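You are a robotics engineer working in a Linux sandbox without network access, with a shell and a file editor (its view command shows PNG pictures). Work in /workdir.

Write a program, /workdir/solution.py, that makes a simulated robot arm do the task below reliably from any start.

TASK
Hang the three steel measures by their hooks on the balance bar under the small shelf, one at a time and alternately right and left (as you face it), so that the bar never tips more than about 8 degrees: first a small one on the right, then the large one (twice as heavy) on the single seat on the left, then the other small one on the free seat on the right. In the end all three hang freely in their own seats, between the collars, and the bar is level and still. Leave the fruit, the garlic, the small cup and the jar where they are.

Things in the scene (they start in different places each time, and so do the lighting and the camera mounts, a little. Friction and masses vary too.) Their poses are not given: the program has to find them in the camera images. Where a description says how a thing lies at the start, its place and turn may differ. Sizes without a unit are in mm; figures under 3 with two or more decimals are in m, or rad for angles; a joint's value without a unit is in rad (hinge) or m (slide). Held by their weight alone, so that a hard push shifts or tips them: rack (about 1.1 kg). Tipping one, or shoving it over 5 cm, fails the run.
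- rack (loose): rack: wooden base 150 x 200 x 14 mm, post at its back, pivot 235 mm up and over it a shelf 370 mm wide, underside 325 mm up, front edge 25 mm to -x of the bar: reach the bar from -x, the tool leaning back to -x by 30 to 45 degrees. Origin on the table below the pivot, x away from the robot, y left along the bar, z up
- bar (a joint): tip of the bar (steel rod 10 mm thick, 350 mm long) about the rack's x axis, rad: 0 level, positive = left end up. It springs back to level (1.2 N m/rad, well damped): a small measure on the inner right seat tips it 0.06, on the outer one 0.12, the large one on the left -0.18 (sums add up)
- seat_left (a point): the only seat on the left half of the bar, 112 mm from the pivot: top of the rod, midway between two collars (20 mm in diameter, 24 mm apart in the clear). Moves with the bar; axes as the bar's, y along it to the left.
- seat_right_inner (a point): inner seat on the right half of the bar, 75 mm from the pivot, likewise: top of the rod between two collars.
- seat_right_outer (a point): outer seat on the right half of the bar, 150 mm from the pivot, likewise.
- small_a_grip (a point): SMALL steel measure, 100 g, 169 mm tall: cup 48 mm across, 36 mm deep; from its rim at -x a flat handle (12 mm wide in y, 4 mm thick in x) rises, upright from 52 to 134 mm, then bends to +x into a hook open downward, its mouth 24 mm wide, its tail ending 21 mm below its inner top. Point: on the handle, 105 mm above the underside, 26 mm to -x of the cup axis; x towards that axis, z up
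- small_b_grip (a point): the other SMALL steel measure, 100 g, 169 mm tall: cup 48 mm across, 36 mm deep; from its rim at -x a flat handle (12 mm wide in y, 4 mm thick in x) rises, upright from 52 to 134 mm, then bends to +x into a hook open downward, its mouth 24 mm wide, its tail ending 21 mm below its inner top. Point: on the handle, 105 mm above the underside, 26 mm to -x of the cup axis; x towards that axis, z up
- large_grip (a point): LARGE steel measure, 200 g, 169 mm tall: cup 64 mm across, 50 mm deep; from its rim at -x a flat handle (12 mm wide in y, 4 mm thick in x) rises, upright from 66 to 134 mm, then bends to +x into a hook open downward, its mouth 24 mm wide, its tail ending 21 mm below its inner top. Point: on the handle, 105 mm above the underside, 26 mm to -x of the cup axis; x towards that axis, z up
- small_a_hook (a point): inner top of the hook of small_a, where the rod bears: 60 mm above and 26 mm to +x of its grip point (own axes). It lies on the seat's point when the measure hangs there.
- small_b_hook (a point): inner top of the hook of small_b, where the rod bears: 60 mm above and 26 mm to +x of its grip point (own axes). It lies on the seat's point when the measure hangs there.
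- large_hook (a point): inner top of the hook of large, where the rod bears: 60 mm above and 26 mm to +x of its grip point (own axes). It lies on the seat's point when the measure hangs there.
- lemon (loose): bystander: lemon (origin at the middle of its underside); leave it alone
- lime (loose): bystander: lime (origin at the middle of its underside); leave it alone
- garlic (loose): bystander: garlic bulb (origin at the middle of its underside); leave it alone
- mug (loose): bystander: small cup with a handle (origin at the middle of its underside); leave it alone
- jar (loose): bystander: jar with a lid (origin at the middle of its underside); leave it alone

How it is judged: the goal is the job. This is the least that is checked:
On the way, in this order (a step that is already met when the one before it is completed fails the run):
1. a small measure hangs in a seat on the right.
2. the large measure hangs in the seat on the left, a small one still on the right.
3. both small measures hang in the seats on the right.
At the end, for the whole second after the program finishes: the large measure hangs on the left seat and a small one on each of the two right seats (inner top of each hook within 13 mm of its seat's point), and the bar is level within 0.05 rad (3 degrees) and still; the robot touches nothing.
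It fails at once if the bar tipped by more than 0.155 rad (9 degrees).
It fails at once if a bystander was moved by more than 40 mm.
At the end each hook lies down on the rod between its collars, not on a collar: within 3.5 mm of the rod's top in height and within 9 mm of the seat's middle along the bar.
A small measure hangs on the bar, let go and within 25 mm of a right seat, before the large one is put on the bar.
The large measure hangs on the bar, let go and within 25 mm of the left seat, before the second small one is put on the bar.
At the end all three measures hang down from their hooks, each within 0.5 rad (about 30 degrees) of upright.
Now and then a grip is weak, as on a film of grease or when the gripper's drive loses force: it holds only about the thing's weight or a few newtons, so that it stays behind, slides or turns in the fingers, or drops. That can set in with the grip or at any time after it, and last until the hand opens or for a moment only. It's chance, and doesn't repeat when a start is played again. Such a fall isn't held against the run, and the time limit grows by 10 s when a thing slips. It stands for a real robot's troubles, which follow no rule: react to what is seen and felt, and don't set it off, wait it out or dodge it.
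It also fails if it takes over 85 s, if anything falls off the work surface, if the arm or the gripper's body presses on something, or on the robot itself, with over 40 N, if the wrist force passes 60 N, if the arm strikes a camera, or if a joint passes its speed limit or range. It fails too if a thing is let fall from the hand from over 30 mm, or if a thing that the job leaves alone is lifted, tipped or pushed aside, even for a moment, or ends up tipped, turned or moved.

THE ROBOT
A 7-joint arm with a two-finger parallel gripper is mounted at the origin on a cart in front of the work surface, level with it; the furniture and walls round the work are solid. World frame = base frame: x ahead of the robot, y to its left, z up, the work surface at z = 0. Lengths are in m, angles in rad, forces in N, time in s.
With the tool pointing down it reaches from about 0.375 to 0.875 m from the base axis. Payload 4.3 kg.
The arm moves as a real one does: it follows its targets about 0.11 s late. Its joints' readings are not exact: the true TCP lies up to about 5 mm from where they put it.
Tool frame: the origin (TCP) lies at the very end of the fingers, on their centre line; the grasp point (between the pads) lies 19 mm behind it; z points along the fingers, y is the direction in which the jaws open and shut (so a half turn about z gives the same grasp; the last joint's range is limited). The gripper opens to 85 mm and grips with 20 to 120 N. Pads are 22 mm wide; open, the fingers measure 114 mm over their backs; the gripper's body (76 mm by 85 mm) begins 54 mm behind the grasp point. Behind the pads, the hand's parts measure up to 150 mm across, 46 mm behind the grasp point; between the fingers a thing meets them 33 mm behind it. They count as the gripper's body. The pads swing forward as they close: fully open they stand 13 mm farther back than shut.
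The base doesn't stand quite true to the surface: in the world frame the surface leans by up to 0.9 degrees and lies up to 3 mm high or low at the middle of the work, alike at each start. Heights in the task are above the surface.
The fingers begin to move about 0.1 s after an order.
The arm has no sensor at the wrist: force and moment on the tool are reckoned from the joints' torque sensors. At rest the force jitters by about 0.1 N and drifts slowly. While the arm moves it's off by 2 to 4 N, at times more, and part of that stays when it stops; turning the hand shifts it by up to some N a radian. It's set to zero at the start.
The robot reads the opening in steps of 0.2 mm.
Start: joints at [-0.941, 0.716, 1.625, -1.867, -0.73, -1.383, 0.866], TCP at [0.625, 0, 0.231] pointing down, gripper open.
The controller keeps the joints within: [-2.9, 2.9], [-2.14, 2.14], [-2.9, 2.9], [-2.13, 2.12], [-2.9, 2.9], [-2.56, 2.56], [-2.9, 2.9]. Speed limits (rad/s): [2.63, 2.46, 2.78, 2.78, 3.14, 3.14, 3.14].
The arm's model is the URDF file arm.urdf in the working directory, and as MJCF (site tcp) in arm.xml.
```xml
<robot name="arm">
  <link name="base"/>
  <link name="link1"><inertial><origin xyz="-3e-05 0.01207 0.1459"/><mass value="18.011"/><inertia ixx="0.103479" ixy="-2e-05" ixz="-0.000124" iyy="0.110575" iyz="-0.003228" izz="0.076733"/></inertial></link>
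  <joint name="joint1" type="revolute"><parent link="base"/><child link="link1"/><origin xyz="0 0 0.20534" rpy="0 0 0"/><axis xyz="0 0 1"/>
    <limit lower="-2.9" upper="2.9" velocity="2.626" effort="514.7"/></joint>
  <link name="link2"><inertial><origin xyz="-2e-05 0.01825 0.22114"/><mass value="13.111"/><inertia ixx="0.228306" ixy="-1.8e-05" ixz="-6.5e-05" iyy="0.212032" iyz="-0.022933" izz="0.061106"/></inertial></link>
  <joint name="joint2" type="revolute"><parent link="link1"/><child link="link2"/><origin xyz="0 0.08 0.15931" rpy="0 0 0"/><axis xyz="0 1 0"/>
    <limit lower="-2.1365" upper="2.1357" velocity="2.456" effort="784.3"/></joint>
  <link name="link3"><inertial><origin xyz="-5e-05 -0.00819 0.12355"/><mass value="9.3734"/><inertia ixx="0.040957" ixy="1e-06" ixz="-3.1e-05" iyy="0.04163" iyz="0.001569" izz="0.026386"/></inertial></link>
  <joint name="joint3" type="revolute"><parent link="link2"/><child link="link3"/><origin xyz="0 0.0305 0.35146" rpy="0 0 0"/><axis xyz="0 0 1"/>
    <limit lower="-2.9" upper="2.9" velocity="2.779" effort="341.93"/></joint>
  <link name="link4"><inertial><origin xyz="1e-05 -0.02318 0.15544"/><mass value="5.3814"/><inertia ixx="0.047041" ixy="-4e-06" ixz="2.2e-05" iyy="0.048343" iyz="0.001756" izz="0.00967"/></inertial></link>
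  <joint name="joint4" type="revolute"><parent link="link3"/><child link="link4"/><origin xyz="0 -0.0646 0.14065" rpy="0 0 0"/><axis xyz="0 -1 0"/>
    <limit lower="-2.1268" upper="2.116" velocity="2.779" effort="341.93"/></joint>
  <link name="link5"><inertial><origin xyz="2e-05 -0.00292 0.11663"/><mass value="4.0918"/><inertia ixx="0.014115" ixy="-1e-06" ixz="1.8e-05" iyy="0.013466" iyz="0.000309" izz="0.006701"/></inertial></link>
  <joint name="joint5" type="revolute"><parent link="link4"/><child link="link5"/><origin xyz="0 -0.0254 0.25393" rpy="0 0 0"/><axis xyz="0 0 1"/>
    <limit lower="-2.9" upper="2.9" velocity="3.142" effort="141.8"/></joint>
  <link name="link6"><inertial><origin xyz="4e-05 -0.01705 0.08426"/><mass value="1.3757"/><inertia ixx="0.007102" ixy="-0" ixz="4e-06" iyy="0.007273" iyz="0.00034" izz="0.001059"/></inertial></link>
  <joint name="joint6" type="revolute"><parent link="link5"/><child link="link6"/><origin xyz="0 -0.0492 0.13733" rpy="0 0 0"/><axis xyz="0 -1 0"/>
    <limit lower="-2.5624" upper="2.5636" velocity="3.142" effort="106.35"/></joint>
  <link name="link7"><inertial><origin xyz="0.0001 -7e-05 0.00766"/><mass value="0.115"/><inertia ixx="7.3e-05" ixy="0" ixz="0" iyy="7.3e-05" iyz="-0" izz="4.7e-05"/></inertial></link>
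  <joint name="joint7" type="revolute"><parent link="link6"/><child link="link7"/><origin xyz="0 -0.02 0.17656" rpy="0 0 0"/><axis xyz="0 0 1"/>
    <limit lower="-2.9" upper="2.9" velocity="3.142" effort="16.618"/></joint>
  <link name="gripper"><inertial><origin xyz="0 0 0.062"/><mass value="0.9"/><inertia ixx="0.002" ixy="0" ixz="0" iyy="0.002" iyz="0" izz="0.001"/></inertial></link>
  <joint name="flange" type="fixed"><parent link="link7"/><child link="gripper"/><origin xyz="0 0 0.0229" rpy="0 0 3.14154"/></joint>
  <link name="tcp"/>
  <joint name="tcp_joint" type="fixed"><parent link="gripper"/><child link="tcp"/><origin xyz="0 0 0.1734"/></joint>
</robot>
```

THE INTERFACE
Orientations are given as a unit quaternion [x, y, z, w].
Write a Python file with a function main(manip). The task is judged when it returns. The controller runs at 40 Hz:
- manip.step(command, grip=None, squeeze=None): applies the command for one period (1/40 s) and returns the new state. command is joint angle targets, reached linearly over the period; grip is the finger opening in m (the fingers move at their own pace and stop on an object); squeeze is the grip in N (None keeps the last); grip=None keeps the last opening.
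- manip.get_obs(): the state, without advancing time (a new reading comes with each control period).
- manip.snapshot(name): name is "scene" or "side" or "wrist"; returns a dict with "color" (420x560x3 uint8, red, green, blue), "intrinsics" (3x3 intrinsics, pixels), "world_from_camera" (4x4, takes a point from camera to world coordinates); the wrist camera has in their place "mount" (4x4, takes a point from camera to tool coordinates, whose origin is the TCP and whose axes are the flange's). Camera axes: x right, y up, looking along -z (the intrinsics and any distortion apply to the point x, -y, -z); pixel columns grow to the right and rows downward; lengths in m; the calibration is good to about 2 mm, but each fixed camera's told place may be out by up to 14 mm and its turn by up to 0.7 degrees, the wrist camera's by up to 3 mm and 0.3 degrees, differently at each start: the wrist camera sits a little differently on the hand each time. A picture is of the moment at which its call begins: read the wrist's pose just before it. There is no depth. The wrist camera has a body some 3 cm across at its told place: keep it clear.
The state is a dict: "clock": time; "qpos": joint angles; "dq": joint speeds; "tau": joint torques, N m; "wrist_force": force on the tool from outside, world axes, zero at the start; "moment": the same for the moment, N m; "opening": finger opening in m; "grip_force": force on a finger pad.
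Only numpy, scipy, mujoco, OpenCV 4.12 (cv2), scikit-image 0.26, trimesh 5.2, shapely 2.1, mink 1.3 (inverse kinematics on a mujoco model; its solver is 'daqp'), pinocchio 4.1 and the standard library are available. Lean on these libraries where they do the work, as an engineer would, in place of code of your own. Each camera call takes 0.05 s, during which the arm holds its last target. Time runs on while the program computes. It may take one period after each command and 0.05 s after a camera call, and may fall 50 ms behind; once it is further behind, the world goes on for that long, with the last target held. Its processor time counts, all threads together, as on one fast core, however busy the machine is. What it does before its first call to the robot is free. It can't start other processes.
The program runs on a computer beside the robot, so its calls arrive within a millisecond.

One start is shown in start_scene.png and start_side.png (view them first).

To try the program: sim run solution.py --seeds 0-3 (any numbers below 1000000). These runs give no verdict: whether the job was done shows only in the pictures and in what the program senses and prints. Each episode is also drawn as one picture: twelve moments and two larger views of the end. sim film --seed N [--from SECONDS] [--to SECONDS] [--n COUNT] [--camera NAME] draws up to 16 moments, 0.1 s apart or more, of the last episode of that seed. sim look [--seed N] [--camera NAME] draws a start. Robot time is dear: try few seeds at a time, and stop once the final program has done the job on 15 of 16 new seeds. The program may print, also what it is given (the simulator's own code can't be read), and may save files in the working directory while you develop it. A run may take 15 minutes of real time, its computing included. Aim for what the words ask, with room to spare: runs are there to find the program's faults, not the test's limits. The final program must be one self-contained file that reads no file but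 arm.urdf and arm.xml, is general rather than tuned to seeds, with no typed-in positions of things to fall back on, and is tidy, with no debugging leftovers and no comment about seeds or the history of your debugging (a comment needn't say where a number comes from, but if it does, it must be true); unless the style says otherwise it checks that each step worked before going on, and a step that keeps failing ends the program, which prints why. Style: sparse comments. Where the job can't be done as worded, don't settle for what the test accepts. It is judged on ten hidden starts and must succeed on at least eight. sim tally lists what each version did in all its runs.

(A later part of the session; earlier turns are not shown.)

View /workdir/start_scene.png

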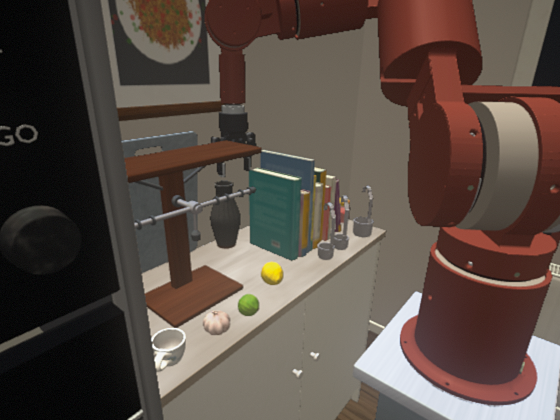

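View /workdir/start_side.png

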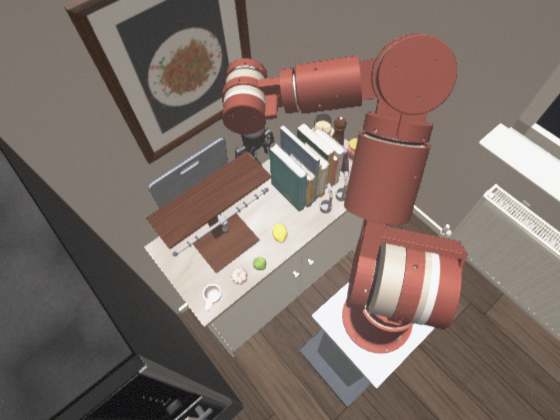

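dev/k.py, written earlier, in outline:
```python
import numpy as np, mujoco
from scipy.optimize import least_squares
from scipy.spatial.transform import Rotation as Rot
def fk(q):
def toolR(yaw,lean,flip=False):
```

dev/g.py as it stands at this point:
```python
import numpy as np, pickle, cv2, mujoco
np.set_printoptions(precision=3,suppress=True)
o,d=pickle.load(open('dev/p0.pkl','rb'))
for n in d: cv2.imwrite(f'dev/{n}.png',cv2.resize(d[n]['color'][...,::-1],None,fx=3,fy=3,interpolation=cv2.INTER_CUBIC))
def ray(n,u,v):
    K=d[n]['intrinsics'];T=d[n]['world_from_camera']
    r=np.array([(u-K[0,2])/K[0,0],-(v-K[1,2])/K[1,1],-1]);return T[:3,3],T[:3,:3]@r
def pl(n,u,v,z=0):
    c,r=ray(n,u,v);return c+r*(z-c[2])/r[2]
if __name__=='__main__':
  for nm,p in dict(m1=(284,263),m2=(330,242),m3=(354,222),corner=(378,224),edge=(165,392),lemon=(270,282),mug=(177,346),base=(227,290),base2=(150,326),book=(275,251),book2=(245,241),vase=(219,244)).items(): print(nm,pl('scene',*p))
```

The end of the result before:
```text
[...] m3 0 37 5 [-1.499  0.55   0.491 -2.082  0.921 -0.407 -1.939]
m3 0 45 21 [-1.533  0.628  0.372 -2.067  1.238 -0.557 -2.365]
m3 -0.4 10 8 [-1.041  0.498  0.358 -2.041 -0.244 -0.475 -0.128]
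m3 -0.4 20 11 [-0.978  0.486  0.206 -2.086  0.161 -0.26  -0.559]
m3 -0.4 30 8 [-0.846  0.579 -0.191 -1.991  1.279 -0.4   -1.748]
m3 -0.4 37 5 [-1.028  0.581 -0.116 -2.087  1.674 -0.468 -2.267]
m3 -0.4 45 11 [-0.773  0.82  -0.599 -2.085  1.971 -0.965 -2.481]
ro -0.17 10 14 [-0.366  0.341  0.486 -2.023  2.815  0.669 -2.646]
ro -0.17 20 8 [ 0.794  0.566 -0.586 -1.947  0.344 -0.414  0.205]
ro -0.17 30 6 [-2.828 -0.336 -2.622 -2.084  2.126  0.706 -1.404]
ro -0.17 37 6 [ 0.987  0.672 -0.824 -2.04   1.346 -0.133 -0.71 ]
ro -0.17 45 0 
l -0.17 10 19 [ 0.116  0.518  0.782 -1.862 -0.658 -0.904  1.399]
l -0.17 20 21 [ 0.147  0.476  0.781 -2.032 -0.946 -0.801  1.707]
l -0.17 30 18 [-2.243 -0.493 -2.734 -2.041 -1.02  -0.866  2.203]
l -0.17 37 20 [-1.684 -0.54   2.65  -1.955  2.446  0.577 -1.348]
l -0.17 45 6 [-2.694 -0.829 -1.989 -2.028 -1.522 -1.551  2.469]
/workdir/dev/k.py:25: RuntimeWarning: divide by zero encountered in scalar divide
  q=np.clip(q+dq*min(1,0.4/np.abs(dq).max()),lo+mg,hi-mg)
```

```bash
cd /workdir; cat > dev/k2.py <<'E'
from k import *
from scipy.optimize import minimize
rng=np.random.default_rng(0)
def maxlean(g,yaw,x0):
    def con(x):
        R=toolR(yaw,x[7]);T=fk(x[:7])
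        return np.r_[T[:3,3]-R[:,2]*.019-g,.3*np.cross(T[:3,2],R[:,2])@R[:,:2]]
    r=minimize(lambda x:-x[7],x0,constraints=dict(type='eq',fun=con),bounds=list(zip(lo+.02,hi-.02))+[(0,.9)],method='SLSQP')
    if np.abs(con(r.x)).max()<1e-4 and fk(r.x[:7])[:3,2]@toolR(yaw,r.x[7])[:,2]>0:return r.x
for name,g,yaw in [('m1',(0.417,-0.045,0.12),0),('m1b',(0.38,-0.045,0.12),0),('m2',(0.376,-0.23,.12),0),('m2',(0.376,-0.23,.12),-.4),('ro',(.52,.08,.195),-.17),('l',(.56,.33,.195),-.17)]:
    S=[x for x in (maxlean(np.array(g),yaw,np.r_[rng.uniform(lo,hi),.2]) for _ in range(80)) if x is not None]
    S.sort(key=lambda x:-x[7]);print(name,yaw)
    seen=[]
    for x in S:
        if all(np.abs(x[:6]-y[:6]).max()>.2 for y in seen) and len(seen)<8: seen.append(x);print('  ',x[:6],np.degrees(x[7]).round(1))
E
PYTHONPATH=dev python dev/k2.py 2>&1 | grep -v Warn
```

```text
m1 0
   [ 0.594  1.188 -1.315 -2.107  1.743 -1.141] 20.6
   [ 2.24  -1.17  -1.322 -2.107  1.695  1.457] 20.6
   [ 2.273 -1.475 -1.07  -2.107  1.576  1.838] 20.0
   [ 2.243 -1.202  1.323  2.096 -1.715  1.051] 19.9
   [ 0.599  1.167  1.325  2.096 -1.692 -1.559] 19.9
   [ 0.427  0.702  1.831  2.096 -1.951 -0.971] 17.7
m1b 0
   [ 2.233 -1.173 -1.306 -2.107  1.798  1.499] 14.9
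   [ 0.607  1.205 -1.342 -2.107  1.633 -1.171] 14.8
   [ 0.602  1.174  1.308  2.096 -1.795 -1.579] 14.2
   [ 2.229 -1.226  1.354  2.096 -1.61   1.12 ] 14.1
   [ 0.458  1.719  0.833  2.096 -1.564 -2.282] 12.2
   [ 0.394  0.645  1.923  2.096 -2.148 -0.905] 10.8
m2 0
   [ 1.547 -1.275 -1.324 -2.107  1.655  1.177] 30.5
m2 -0.4
   [ 0.114  1.193 -1.305 -2.107  1.818 -1.169] 24.1
   [ 0.127  1.169  1.337  2.096 -1.625 -1.578] 23.4
   [ 0.05   0.868  1.626  2.096 -1.762 -1.208] 22.6
   [-0.034  0.698 -0.775 -2.107  1.45  -0.537] 21.6
   [ 0.087  1.535 -1.606 -2.006  1.821 -1.572] 17.0
   [ 1.955 -1.014  1.146  2.096  1.892 -0.955] 1.5
ro -0.17
   [ 1.142  1.216 -1.388 -2.107  2.086 -0.757] 44.4
   [ 2.813 -1.029 -1.384 -2.107  1.413  1.747] 44.3
   [ 1.168  1.138  1.308  2.096 -1.461 -1.07 ] 43.8
   [-2.491 -2.078  0.276 -2.107  2.154 -2.542] 24.4
   [-0.381  1.978 -0.607  2.096 -2.129  2.544] 19.5
l -0.17
   [ 1.365  0.951 -0.912 -1.787  2.669  0.145] 51.6
   [1.376 0.945 2.015 2.018 2.171 0.157] 51.6
   [ 1.281  2.116  0.489  1.768 -1.174 -1.71 ] 51.6
   [ 1.391  0.982 -0.946 -1.966 -2.515 -0.06 ] 51.6
   [-2.557 -0.797 -2.133 -2.098 -1.546 -1.561] 51.6
   [-1.298 -2.015 -2.408  2.096 -1.627 -1.597] 51.6
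   [ 1.373  1.976 -1.995 -1.717  1.949 -1.117] 51.6
   [ 1.548  1.374  1.446  1.672 -1.806 -0.773] 51.6
```

```bash
cd /workdir; cat > dev/ov.py <<'E'
from k import *
from g import d,o,ray,pl
import cv2
def proj(n,P):
    K=d[n]['intrinsics'];T=d[n]['world_from_camera'];c=(P-T[:3,3])@T[:3,:3]
    return np.c_[K[0,2]+K[0,0]*c[:,0]/-c[:,2],K[1,2]+K[1,1]*c[:,1]/c[:,2]]
# body, p0, p1, r
CY=[(0,(0,0,0),(0,0,.205),.115),(1,(0,0,0),(0,0,.05),.11),(1,(0,-.09,.159),(0,.09,.159),.11),
(2,(0,0,0),(0,.06,0),.11),(2,(0,.0305,.16),(0,.0305,.351),.09),(3,(0,0,0),(0,0,.05),.085),
(3,(0,-.07,.1407),(0,.07,.1407),.08),(4,(0,0,0),(0,-.045,0),.08),(4,(0,-.0254,.11),(0,-.0254,.254),.058),
(5,(0,0,0),(0,0,.035),.055),(5,(0,-.05,.137),(0,.05,.137),.055),(6,(0,0,0),(0,-.035,0),.055),(6,(0,-.02,.05),(0,-.02,.177),.03),(8,(0,0,0),(0,0,.1),.04)]
def draw(n,img,q,s=3):
    fk(q)
    for b,p0,p1,r in CY:
        R=D.xmat[b].reshape(3,3);p0=D.xpos[b]+R@p0;p1=D.xpos[b]+R@p1
        a=(p1-p0)/np.linalg.norm(p1-p0);u=np.cross(a,[.3,.5,.7]);u/=np.linalg.norm(u);v=np.cross(a,u)
        t=np.linspace(0,6.283,40)[:,None];c=r*(np.cos(t)*u+np.sin(t)*v)
        for p in(p0,p1):cv2.polylines(img,[((proj(n,p+c)+.5)*s).astype(np.int32)],True,(0,255,(b%2)*255),1)
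if __name__=='__main__':
  for n in('scene','side'):
    img=cv2.imread(f'dev/{n}.png');draw(n,img,o['qpos']);cv2.imwrite(f'dev/ov_{n}.png',img)
  def tri(a,b):
    A=np.zeros((3,3));B=np.zeros(3)
    for n,p in(('scene',a),('side',b)):
        c,r=ray(n,p[0]/3,p[1]/3);r/=np.linalg.norm(r);P=np.eye(3)-np.outer(r,r);A+=P;B+=P@c
    return np.linalg.solve(A,B)
  print('shelf corner',tri((738,448),(778,575)));print('hub',tri((513,628),(627,692)));print('ball',tri((520,710),(633,714)));print('endR',tri((722,572),(771,615)))
  print('green',tri((872,522),(897,545)),'blue',tri((908,465),(937,497)),tri((752,446),(822,408)))
  print('corners',pl('side',605/3,1003/3),pl('side',422/3,775/3))
  for z in(-.8,0,.5,.8,1.0):print('fridge',z,pl('side',405/3,1055/3,z),pl('side',0,460/3,z),pl('side',725/3,1255/3,z))
  print('floor',pl('side',695/3,1103/3,-.85),pl('side',1400/3,805/3,-.85))
E
PYTHONPATH=dev python dev/ov.py
```

View /workdir/dev/ov_scene.png

View /workdir/dev/ov_side.png

```text
Traceback (most recent call last):
  File "/workdir/dev/ov.py", line 2, in <module>
    from g import d,o,ray,pl
  File "/workdir/dev/g.py", line 1, in <module>
    import numpy as np, pickle, cv2, mujoco
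ModuleNotFoundError: No module named 'cv2'
```

```text
The path /workdir/dev/ov_scene.png does not exist. Please provide a valid path.
```

```text
The path /workdir/dev/ov_side.png does not exist. Please provide a valid path.
```

```bash
cd /workdir; python dev/ov.py
```

View /workdir/dev/ov_scene.png

View /workdir/dev/ov_side.png

```text
shelf corner [0.458 0.078 0.342]
hub [0.507 0.252 0.247]
ball [0.514 0.252 0.183]
endR [0.477 0.081 0.243]
green [ 0.448 -0.078  0.249] blue [ 0.448 -0.135  0.287] [ 0.628 -0.128  0.284]
corners [0.345 0.461 0.   ] [0.715 0.463 0.   ]
fridge -0.8 [ 0.747  0.768 -0.8  ] [ 2.466  0.75  -0.8  ] [ 0.14   0.556 -0.8  ]
fridge 0 [0.447 0.654 0.   ] [1.532 0.643 0.   ] [0.064 0.521 0.   ]
fridge 0.5 [0.26  0.583 0.5  ] [0.948 0.576 0.5  ] [0.017 0.498 0.5  ]
fridge 0.8 [0.147 0.541 0.8  ] [0.597 0.536 0.8  ] [-0.011  0.485  0.8  ]
fridge 1.0 [0.072 0.512 1.   ] [0.364 0.509 1.   ] [-0.03   0.476  1.   ]
floor [ 0.359  0.448 -0.85 ] [-0.142 -0.906 -0.85 ]
```

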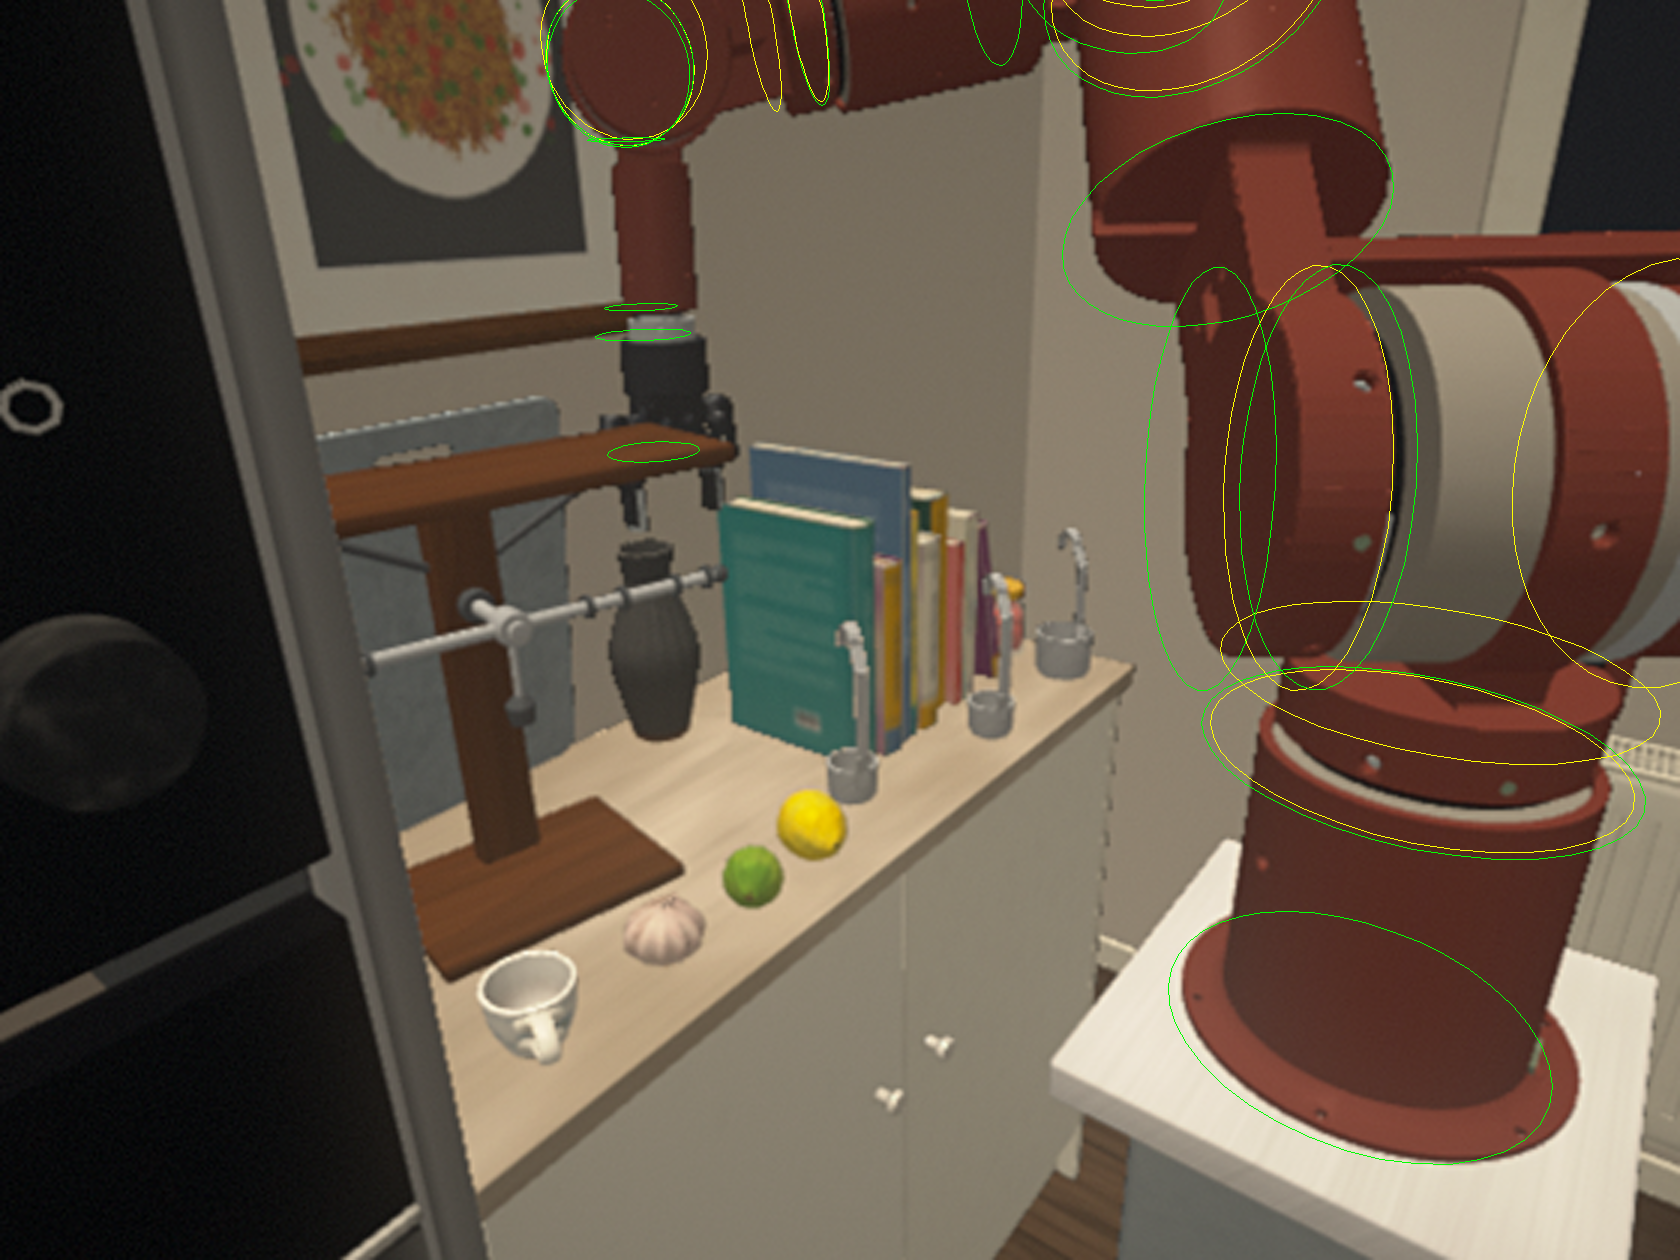

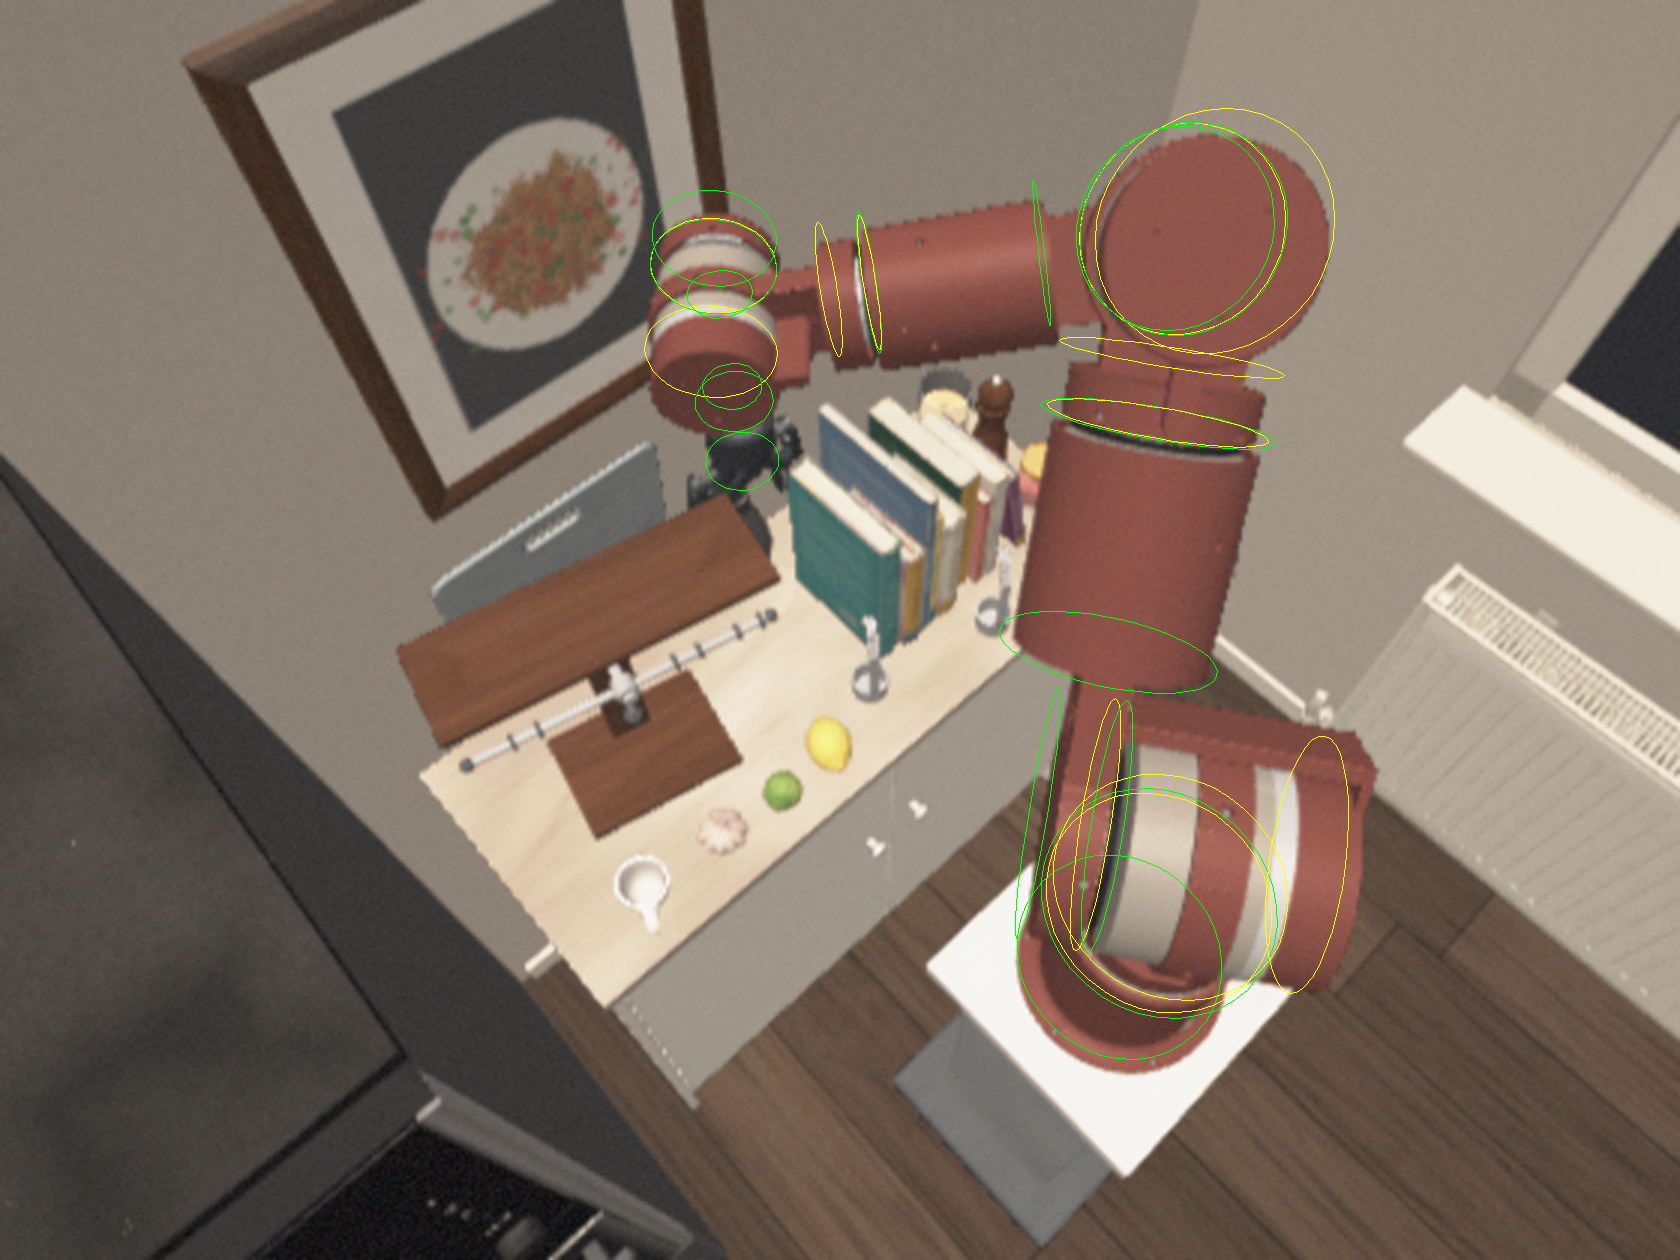

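```bash
cd /workdir; for s in $(seq 0 15); do f=$(sim look --seed $s --camera side | awk '{print $2}'); cp $f dev/side_$s.png; f=$(sim look --seed $s --camera wrist | awk '{print $2}'); cp $f dev/wr_$s.png;  f=$(sim look --seed $s --camera scene | awk '{print $2}'); cp $f dev/scene_$s.png; done
cat > dev/dist.py <<'E'
from ov import *
def reg(n,s):
    ref=cv2.imread(f'dev/{n}_0.png',0);im=cv2.imread(f'dev/{n}_{s}.png')
    S=cv2.SIFT_create();k0,d0=S.detectAndCompute(ref,None);k1,d1=S.detectAndCompute(cv2.cvtColor(im,6),None)
    m=[a for a,b in cv2.BFMatcher().knnMatch(d1,d0,2) if a.distance<.75*b.distance]
    H,_=cv2.findHomography(np.float32([k1[a.queryIdx].pt for a in m]),np.float32([k0[a.trainIdx].pt for a in m]),cv2.RANSAC,2)
    return cv2.warpPerspective(im,H,(560,420))
out=[];o2=[]
for s in range(16):
    im=reg('side',s)
    X,Y=np.meshgrid(np.arange(.75,.25,-.002),np.arange(.5,-.5,-.002),indexing='ij')
    uv=proj('side',np.c_[X.ravel(),Y.ravel(),0*X.ravel()+.01]).reshape(*X.shape,2).astype(np.float32)
    t=cv2.remap(im,uv[...,0],uv[...,1],cv2.INTER_CUBIC)
    for x in (.4,.5,.6):cv2.line(t,(0,int((.75-x)/.002)),(8,int((.75-x)/.002)),(0,255,0))
    for y in (.4,.2,0,-.2):cv2.line(t,(int((.5-y)/.002),240),(int((.5-y)/.002),250),(0,255,0))
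    out.append(t);o2.append(cv2.resize(reg('scene',s)[140:290,210:400],None,fx=2.5,fy=2.5,interpolation=cv2.INTER_CUBIC))
cv2.imwrite('dev/dist.png',np.vstack([np.hstack(out[i:i+4]) for i in range(0,16,4)]))
cv2.imwrite('dev/dist2.png',np.vstack([np.hstack(o2[i:i+4]) for i in range(0,16,4)]))
E
python dev/dist.py
```

View /workdir/dev/dist.png

View /workdir/dev/dist2.png

```text
refused: no start without overlap: the arm at home: gripper body and rack (rack_c2) overlap by 14.10 mm
cp: missing destination file operand after 'dev/side_5.png'
Try 'cp --help' for more information.
refused: no start without overlap: the arm at home: gripper body and rack (rack_c2) overlap by 14.10 mm
cp: missing destination file operand after 'dev/wr_5.png'
Try 'cp --help' for more information.
refused: no start without overlap: the arm at home: gripper body and rack (rack_c2) overlap by 14.10 mm
cp: missing destination file operand after 'dev/scene_5.png'
Try 'cp --help' for more information.
[ WARN:0@2.091] global loadsave.cpp:275 findDecoder imread_('dev/side_5.png'): can't open/read file: check file path/integrity
Traceback (most recent call last):
  File "/workdir/dev/dist.py", line 10, in <module>
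    im=reg('side',s)
  File "/workdir/dev/dist.py", line 4, in reg
    S=cv2.SIFT_create();k0,d0=S.detectAndCompute(ref,None);k1,d1=S.detectAndCompute(cv2.cvtColor(im,6),None)
                                                                                    ~~~~~~~~~~~~^^^^^^
cv2.error: OpenCV(4.12.0) /io/opencv/modules/imgproc/src/color.cpp:199: error: (-215:Assertion failed) !_src.empty() in function 'cvtColor'
```

```text
The path /workdir/dev/dist.png does not exist. Please provide a valid path.
```

```text
The path /workdir/dev/dist2.png does not exist. Please provide a valid path.
```

```bash
cd /workdir; for n in side scene; do f=$(sim look --seed 16 --camera $n | awk '{print $2}'); cp $f dev/${n}_5.png; done; python dev/dist.py
```

View /workdir/dev/dist.png

View /workdir/dev/dist2.png

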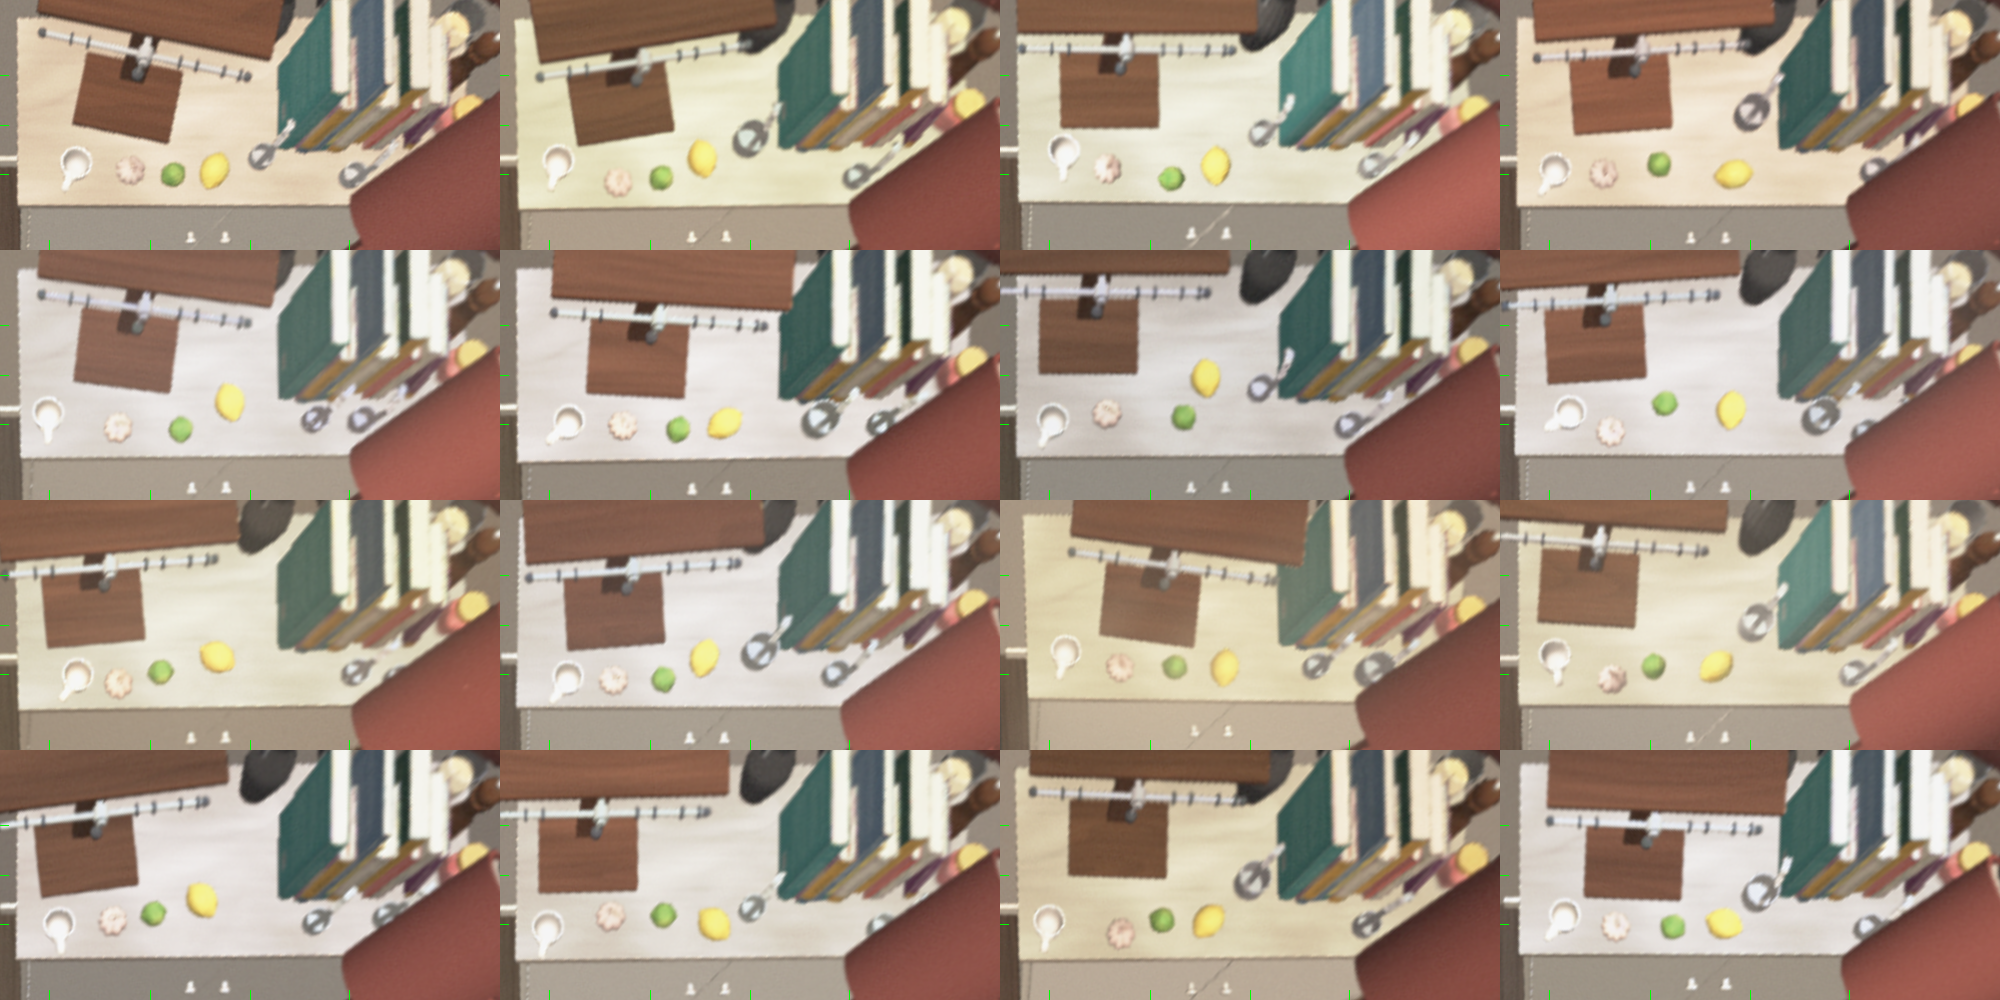

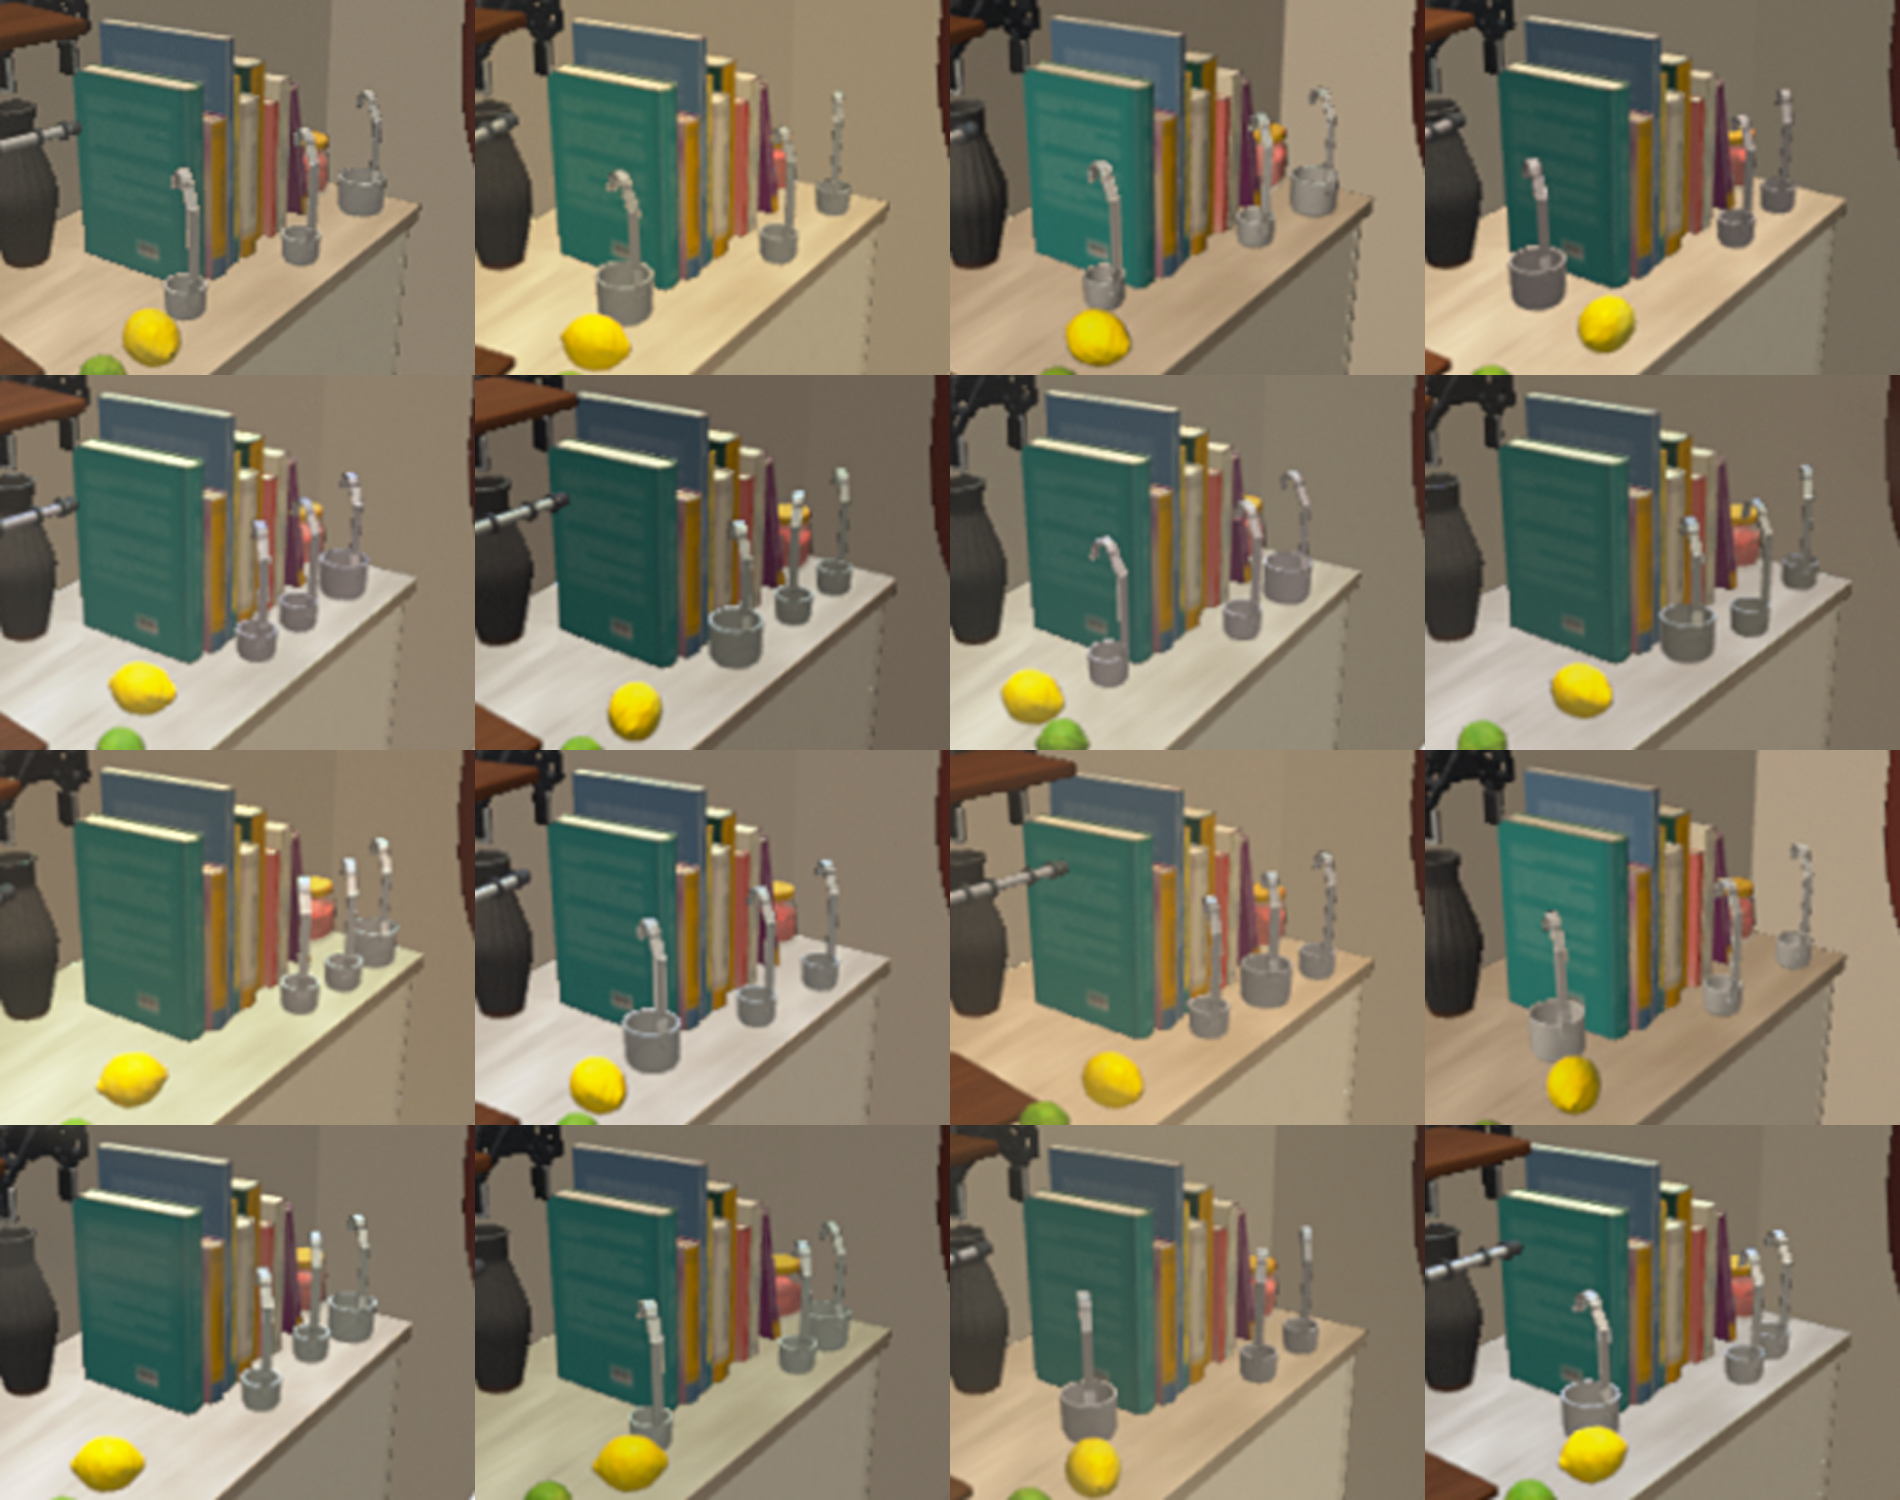

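```bash
cd /workdir; cat > dev/base.py <<'E'
import numpy as np, mujoco, mink, cv2, time
from scipy.spatial.transform import Rotation
from scipy.interpolate import CubicSpline
np.set_printoptions(precision=3,suppress=True,linewidth=170)
DT=0.025
LINKS=[('world',(0,0,0,0,0,.26),.095),('link2',(0,-.198,0,0,.04,0),.103),('link2',(0,-.2,.105,0,.04,.105),.045),
('link2',(0,.0305,.1,0,.0305,.351),.085),('link3',(0,0,0,0,0,.06),.082),('link3',(0,-.095,.1407,0,.095,.1407),.08),
('link4',(0,-.0254,.05,0,-.0254,.254),.058),('link5',(0,0,0,0,0,.06),.056),('link5',(0,-.072,.137,0,.072,.137),.057),('link6',(0,-.02,.04,0,-.02,.2),.033)]
def build():
    s=mujoco.MjSpec.from_file('arm.xml')
    for i,(b,ft,r) in enumerate(LINKS):
        s.body(b).add_geom(name=f'a{i}',type=mujoco.mjtGeom.mjGEOM_CYLINDER,fromto=ft,size=[r,0,0])
    g=s.body('gripper')
    g.add_geom(name='body',type=mujoco.mjtGeom.mjGEOM_CYLINDER,fromto=(0,0,0,0,0,.1),size=[.042,0,0])
    g.add_geom(name='cam',type=mujoco.mjtGeom.mjGEOM_SPHERE,pos=(.0695,.0115,.03),size=[.022,0,0])
    return s.compile()
M=build();C=mink.Configuration(M);D=C.data
def pose(p,R):
    T=np.eye(4);T[:3,:3]=R;T[:3,3]=p;return T
def fk(q):
    D.qpos[:]=q;mujoco.mj_kinematics(M,D);return pose(D.site_xpos[0],D.site_xmat[0].reshape(3,3))
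def toolR(yaw,lean):
    return Rotation.from_euler('ZY',[yaw,np.pi-lean]).as_matrix()
ft=mink.FrameTask('tcp','site',1.0,0.3,lm_damping=0.05)
pt=mink.PostureTask(M,np.array([.1,1,1,.3,1,.1,.1])*0.004)
REF=np.array([2.3,-1.1,-1.33,-2.0,1.6,1.5,0]);pt.set_target(REF)
lim=[mink.ConfigurationLimit(M,gain=1,min_distance_from_limits=.03)]
def ik(T,q,n=40):
    ft.set_target(mink.SE3.from_matrix(T));C.update(q)
    for i in range(n):
        v=mink.solve_ik(C,[ft,pt],1.0,'daqp',damping=1e-4,limits=lim)
        C.integrate_inplace(v,min(1,.5/(np.abs(v).max()+1e-9)))
        if np.abs(v).max()<2e-3:break
    e=ft.compute_error(C)
    return C.q.copy(),np.linalg.norm(e[:3]),np.linalg.norm(e[3:]),i
def selfd(q):
    fk(q);return min((round(mujoco.mj_geomDistance(M,D,a,b,.3,None),3),a,b) for a in (0,1,2,3) for b in range(6,M.ngeom))
if __name__=='__main__':
  print(toolR(0,.5))
  for name,g,yaw in [('m1',(0.417,-0.045,0.13),0),('m1',(0.417,-0.045,0.13),-.6),('m',(0.385,-0.12,0.13),-.5),('m',(0.385,-0.12,0.13),0),('m2',(0.376,-0.21,.13),0),('m2',(0.376,-0.21,.13),-.7),('m3',(0.376,-0.4,.13),-.7),('m3',(0.376,-0.4,.13),.1),('ro',(.455,.08,.2),-.17),('ro',(.48,.05,.2),.1),('ro',(.40,.09,.23),-.17),('ro',(.43,.045,.23),.1),('l',(.5,.43,.195),-.17),('l',(.48,.43,.195),.17)]:
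    q=REF
    for lean in (10,15,20,25,30,33,36,40):
        R=toolR(yaw,np.radians(lean));t=time.time();q1,e,er,i=ik(pose(np.array(g)+R[:,2]*.019,R),q)
        if e>5e-4:break
        q=q1;last=(lean,q,selfd(q),i,round(time.time()-t,4))
    print(name,g,yaw,*last);last=()
E
python dev/base.py
```

```text
[[-0.878  0.     0.479]
 [ 0.     1.     0.   ]
 [-0.479  0.    -0.878]]
m1 (0.417, -0.045, 0.13) 0 20 [ 2.234 -1.164 -1.304 -2.09   1.722  1.473  1.255] (0.039, 3, 6) 10 0.0017
m1 (0.417, -0.045, 0.13) -0.6 20 [ 2.468 -1.147 -1.347 -2.044  1.73   1.712  1.996] (0.044, 3, 6) 2 0.0006
m (0.385, -0.12, 0.13) -0.5 15 [ 2.143 -1.173 -1.306 -2.047  1.782  1.617  1.6  ] (0.044, 3, 6) 2 0.0006
m (0.385, -0.12, 0.13) 0 15 [ 2.004 -1.201 -1.295 -2.04   1.809  1.485  0.972] (0.045, 3, 6) 10 0.0018
m2 (0.376, -0.21, 0.13) 0 25 [ 1.652 -1.198 -1.332 -2.075  1.742  1.239  0.677] (0.041, 3, 6) 14 0.0016
m2 (0.376, -0.21, 0.13) -0.7 20 [ 1.954 -1.166 -1.317 -2.057  1.696  1.608  1.617] (0.043, 3, 6) 2 0.0004
m3 (0.376, -0.4, 0.13) -0.7 40 [ 1.54  -1.169 -1.43  -2.084  1.313  1.27   1.328] (0.04, 3, 6) 2 0.0009
m3 (0.376, -0.4, 0.13) 0.1 40 [ 1.265 -1.457 -1.399 -1.743  1.872  1.038 -0.245] (0.074, 3, 6) 8 0.0019
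ro (0.455, 0.08, 0.2) -0.17 33 [ 2.739 -1.042 -1.256 -2.086  1.634  1.752  1.888] (0.039, 3, 6) 2 0.0008
ro (0.48, 0.05, 0.2) 0.1 33 [ 2.445 -1.063 -1.238 -2.083  1.603  1.474  1.401] (0.04, 3, 6) 4 0.001
ro (0.4, 0.09, 0.23) -0.17 25 [ 2.719 -1.018 -1.154 -2.047  1.831  1.783  1.878] (0.044, 3, 6) 2 0.0004
ro (0.43, 0.045, 0.23) 0.1 25 [ 2.412 -1.061 -1.128 -2.036  1.799  1.589  1.334] (0.045, 3, 6) 9 0.0011
l (0.5, 0.43, 0.195) -0.17
l (0.48, 0.43, 0.195) 0.17
```

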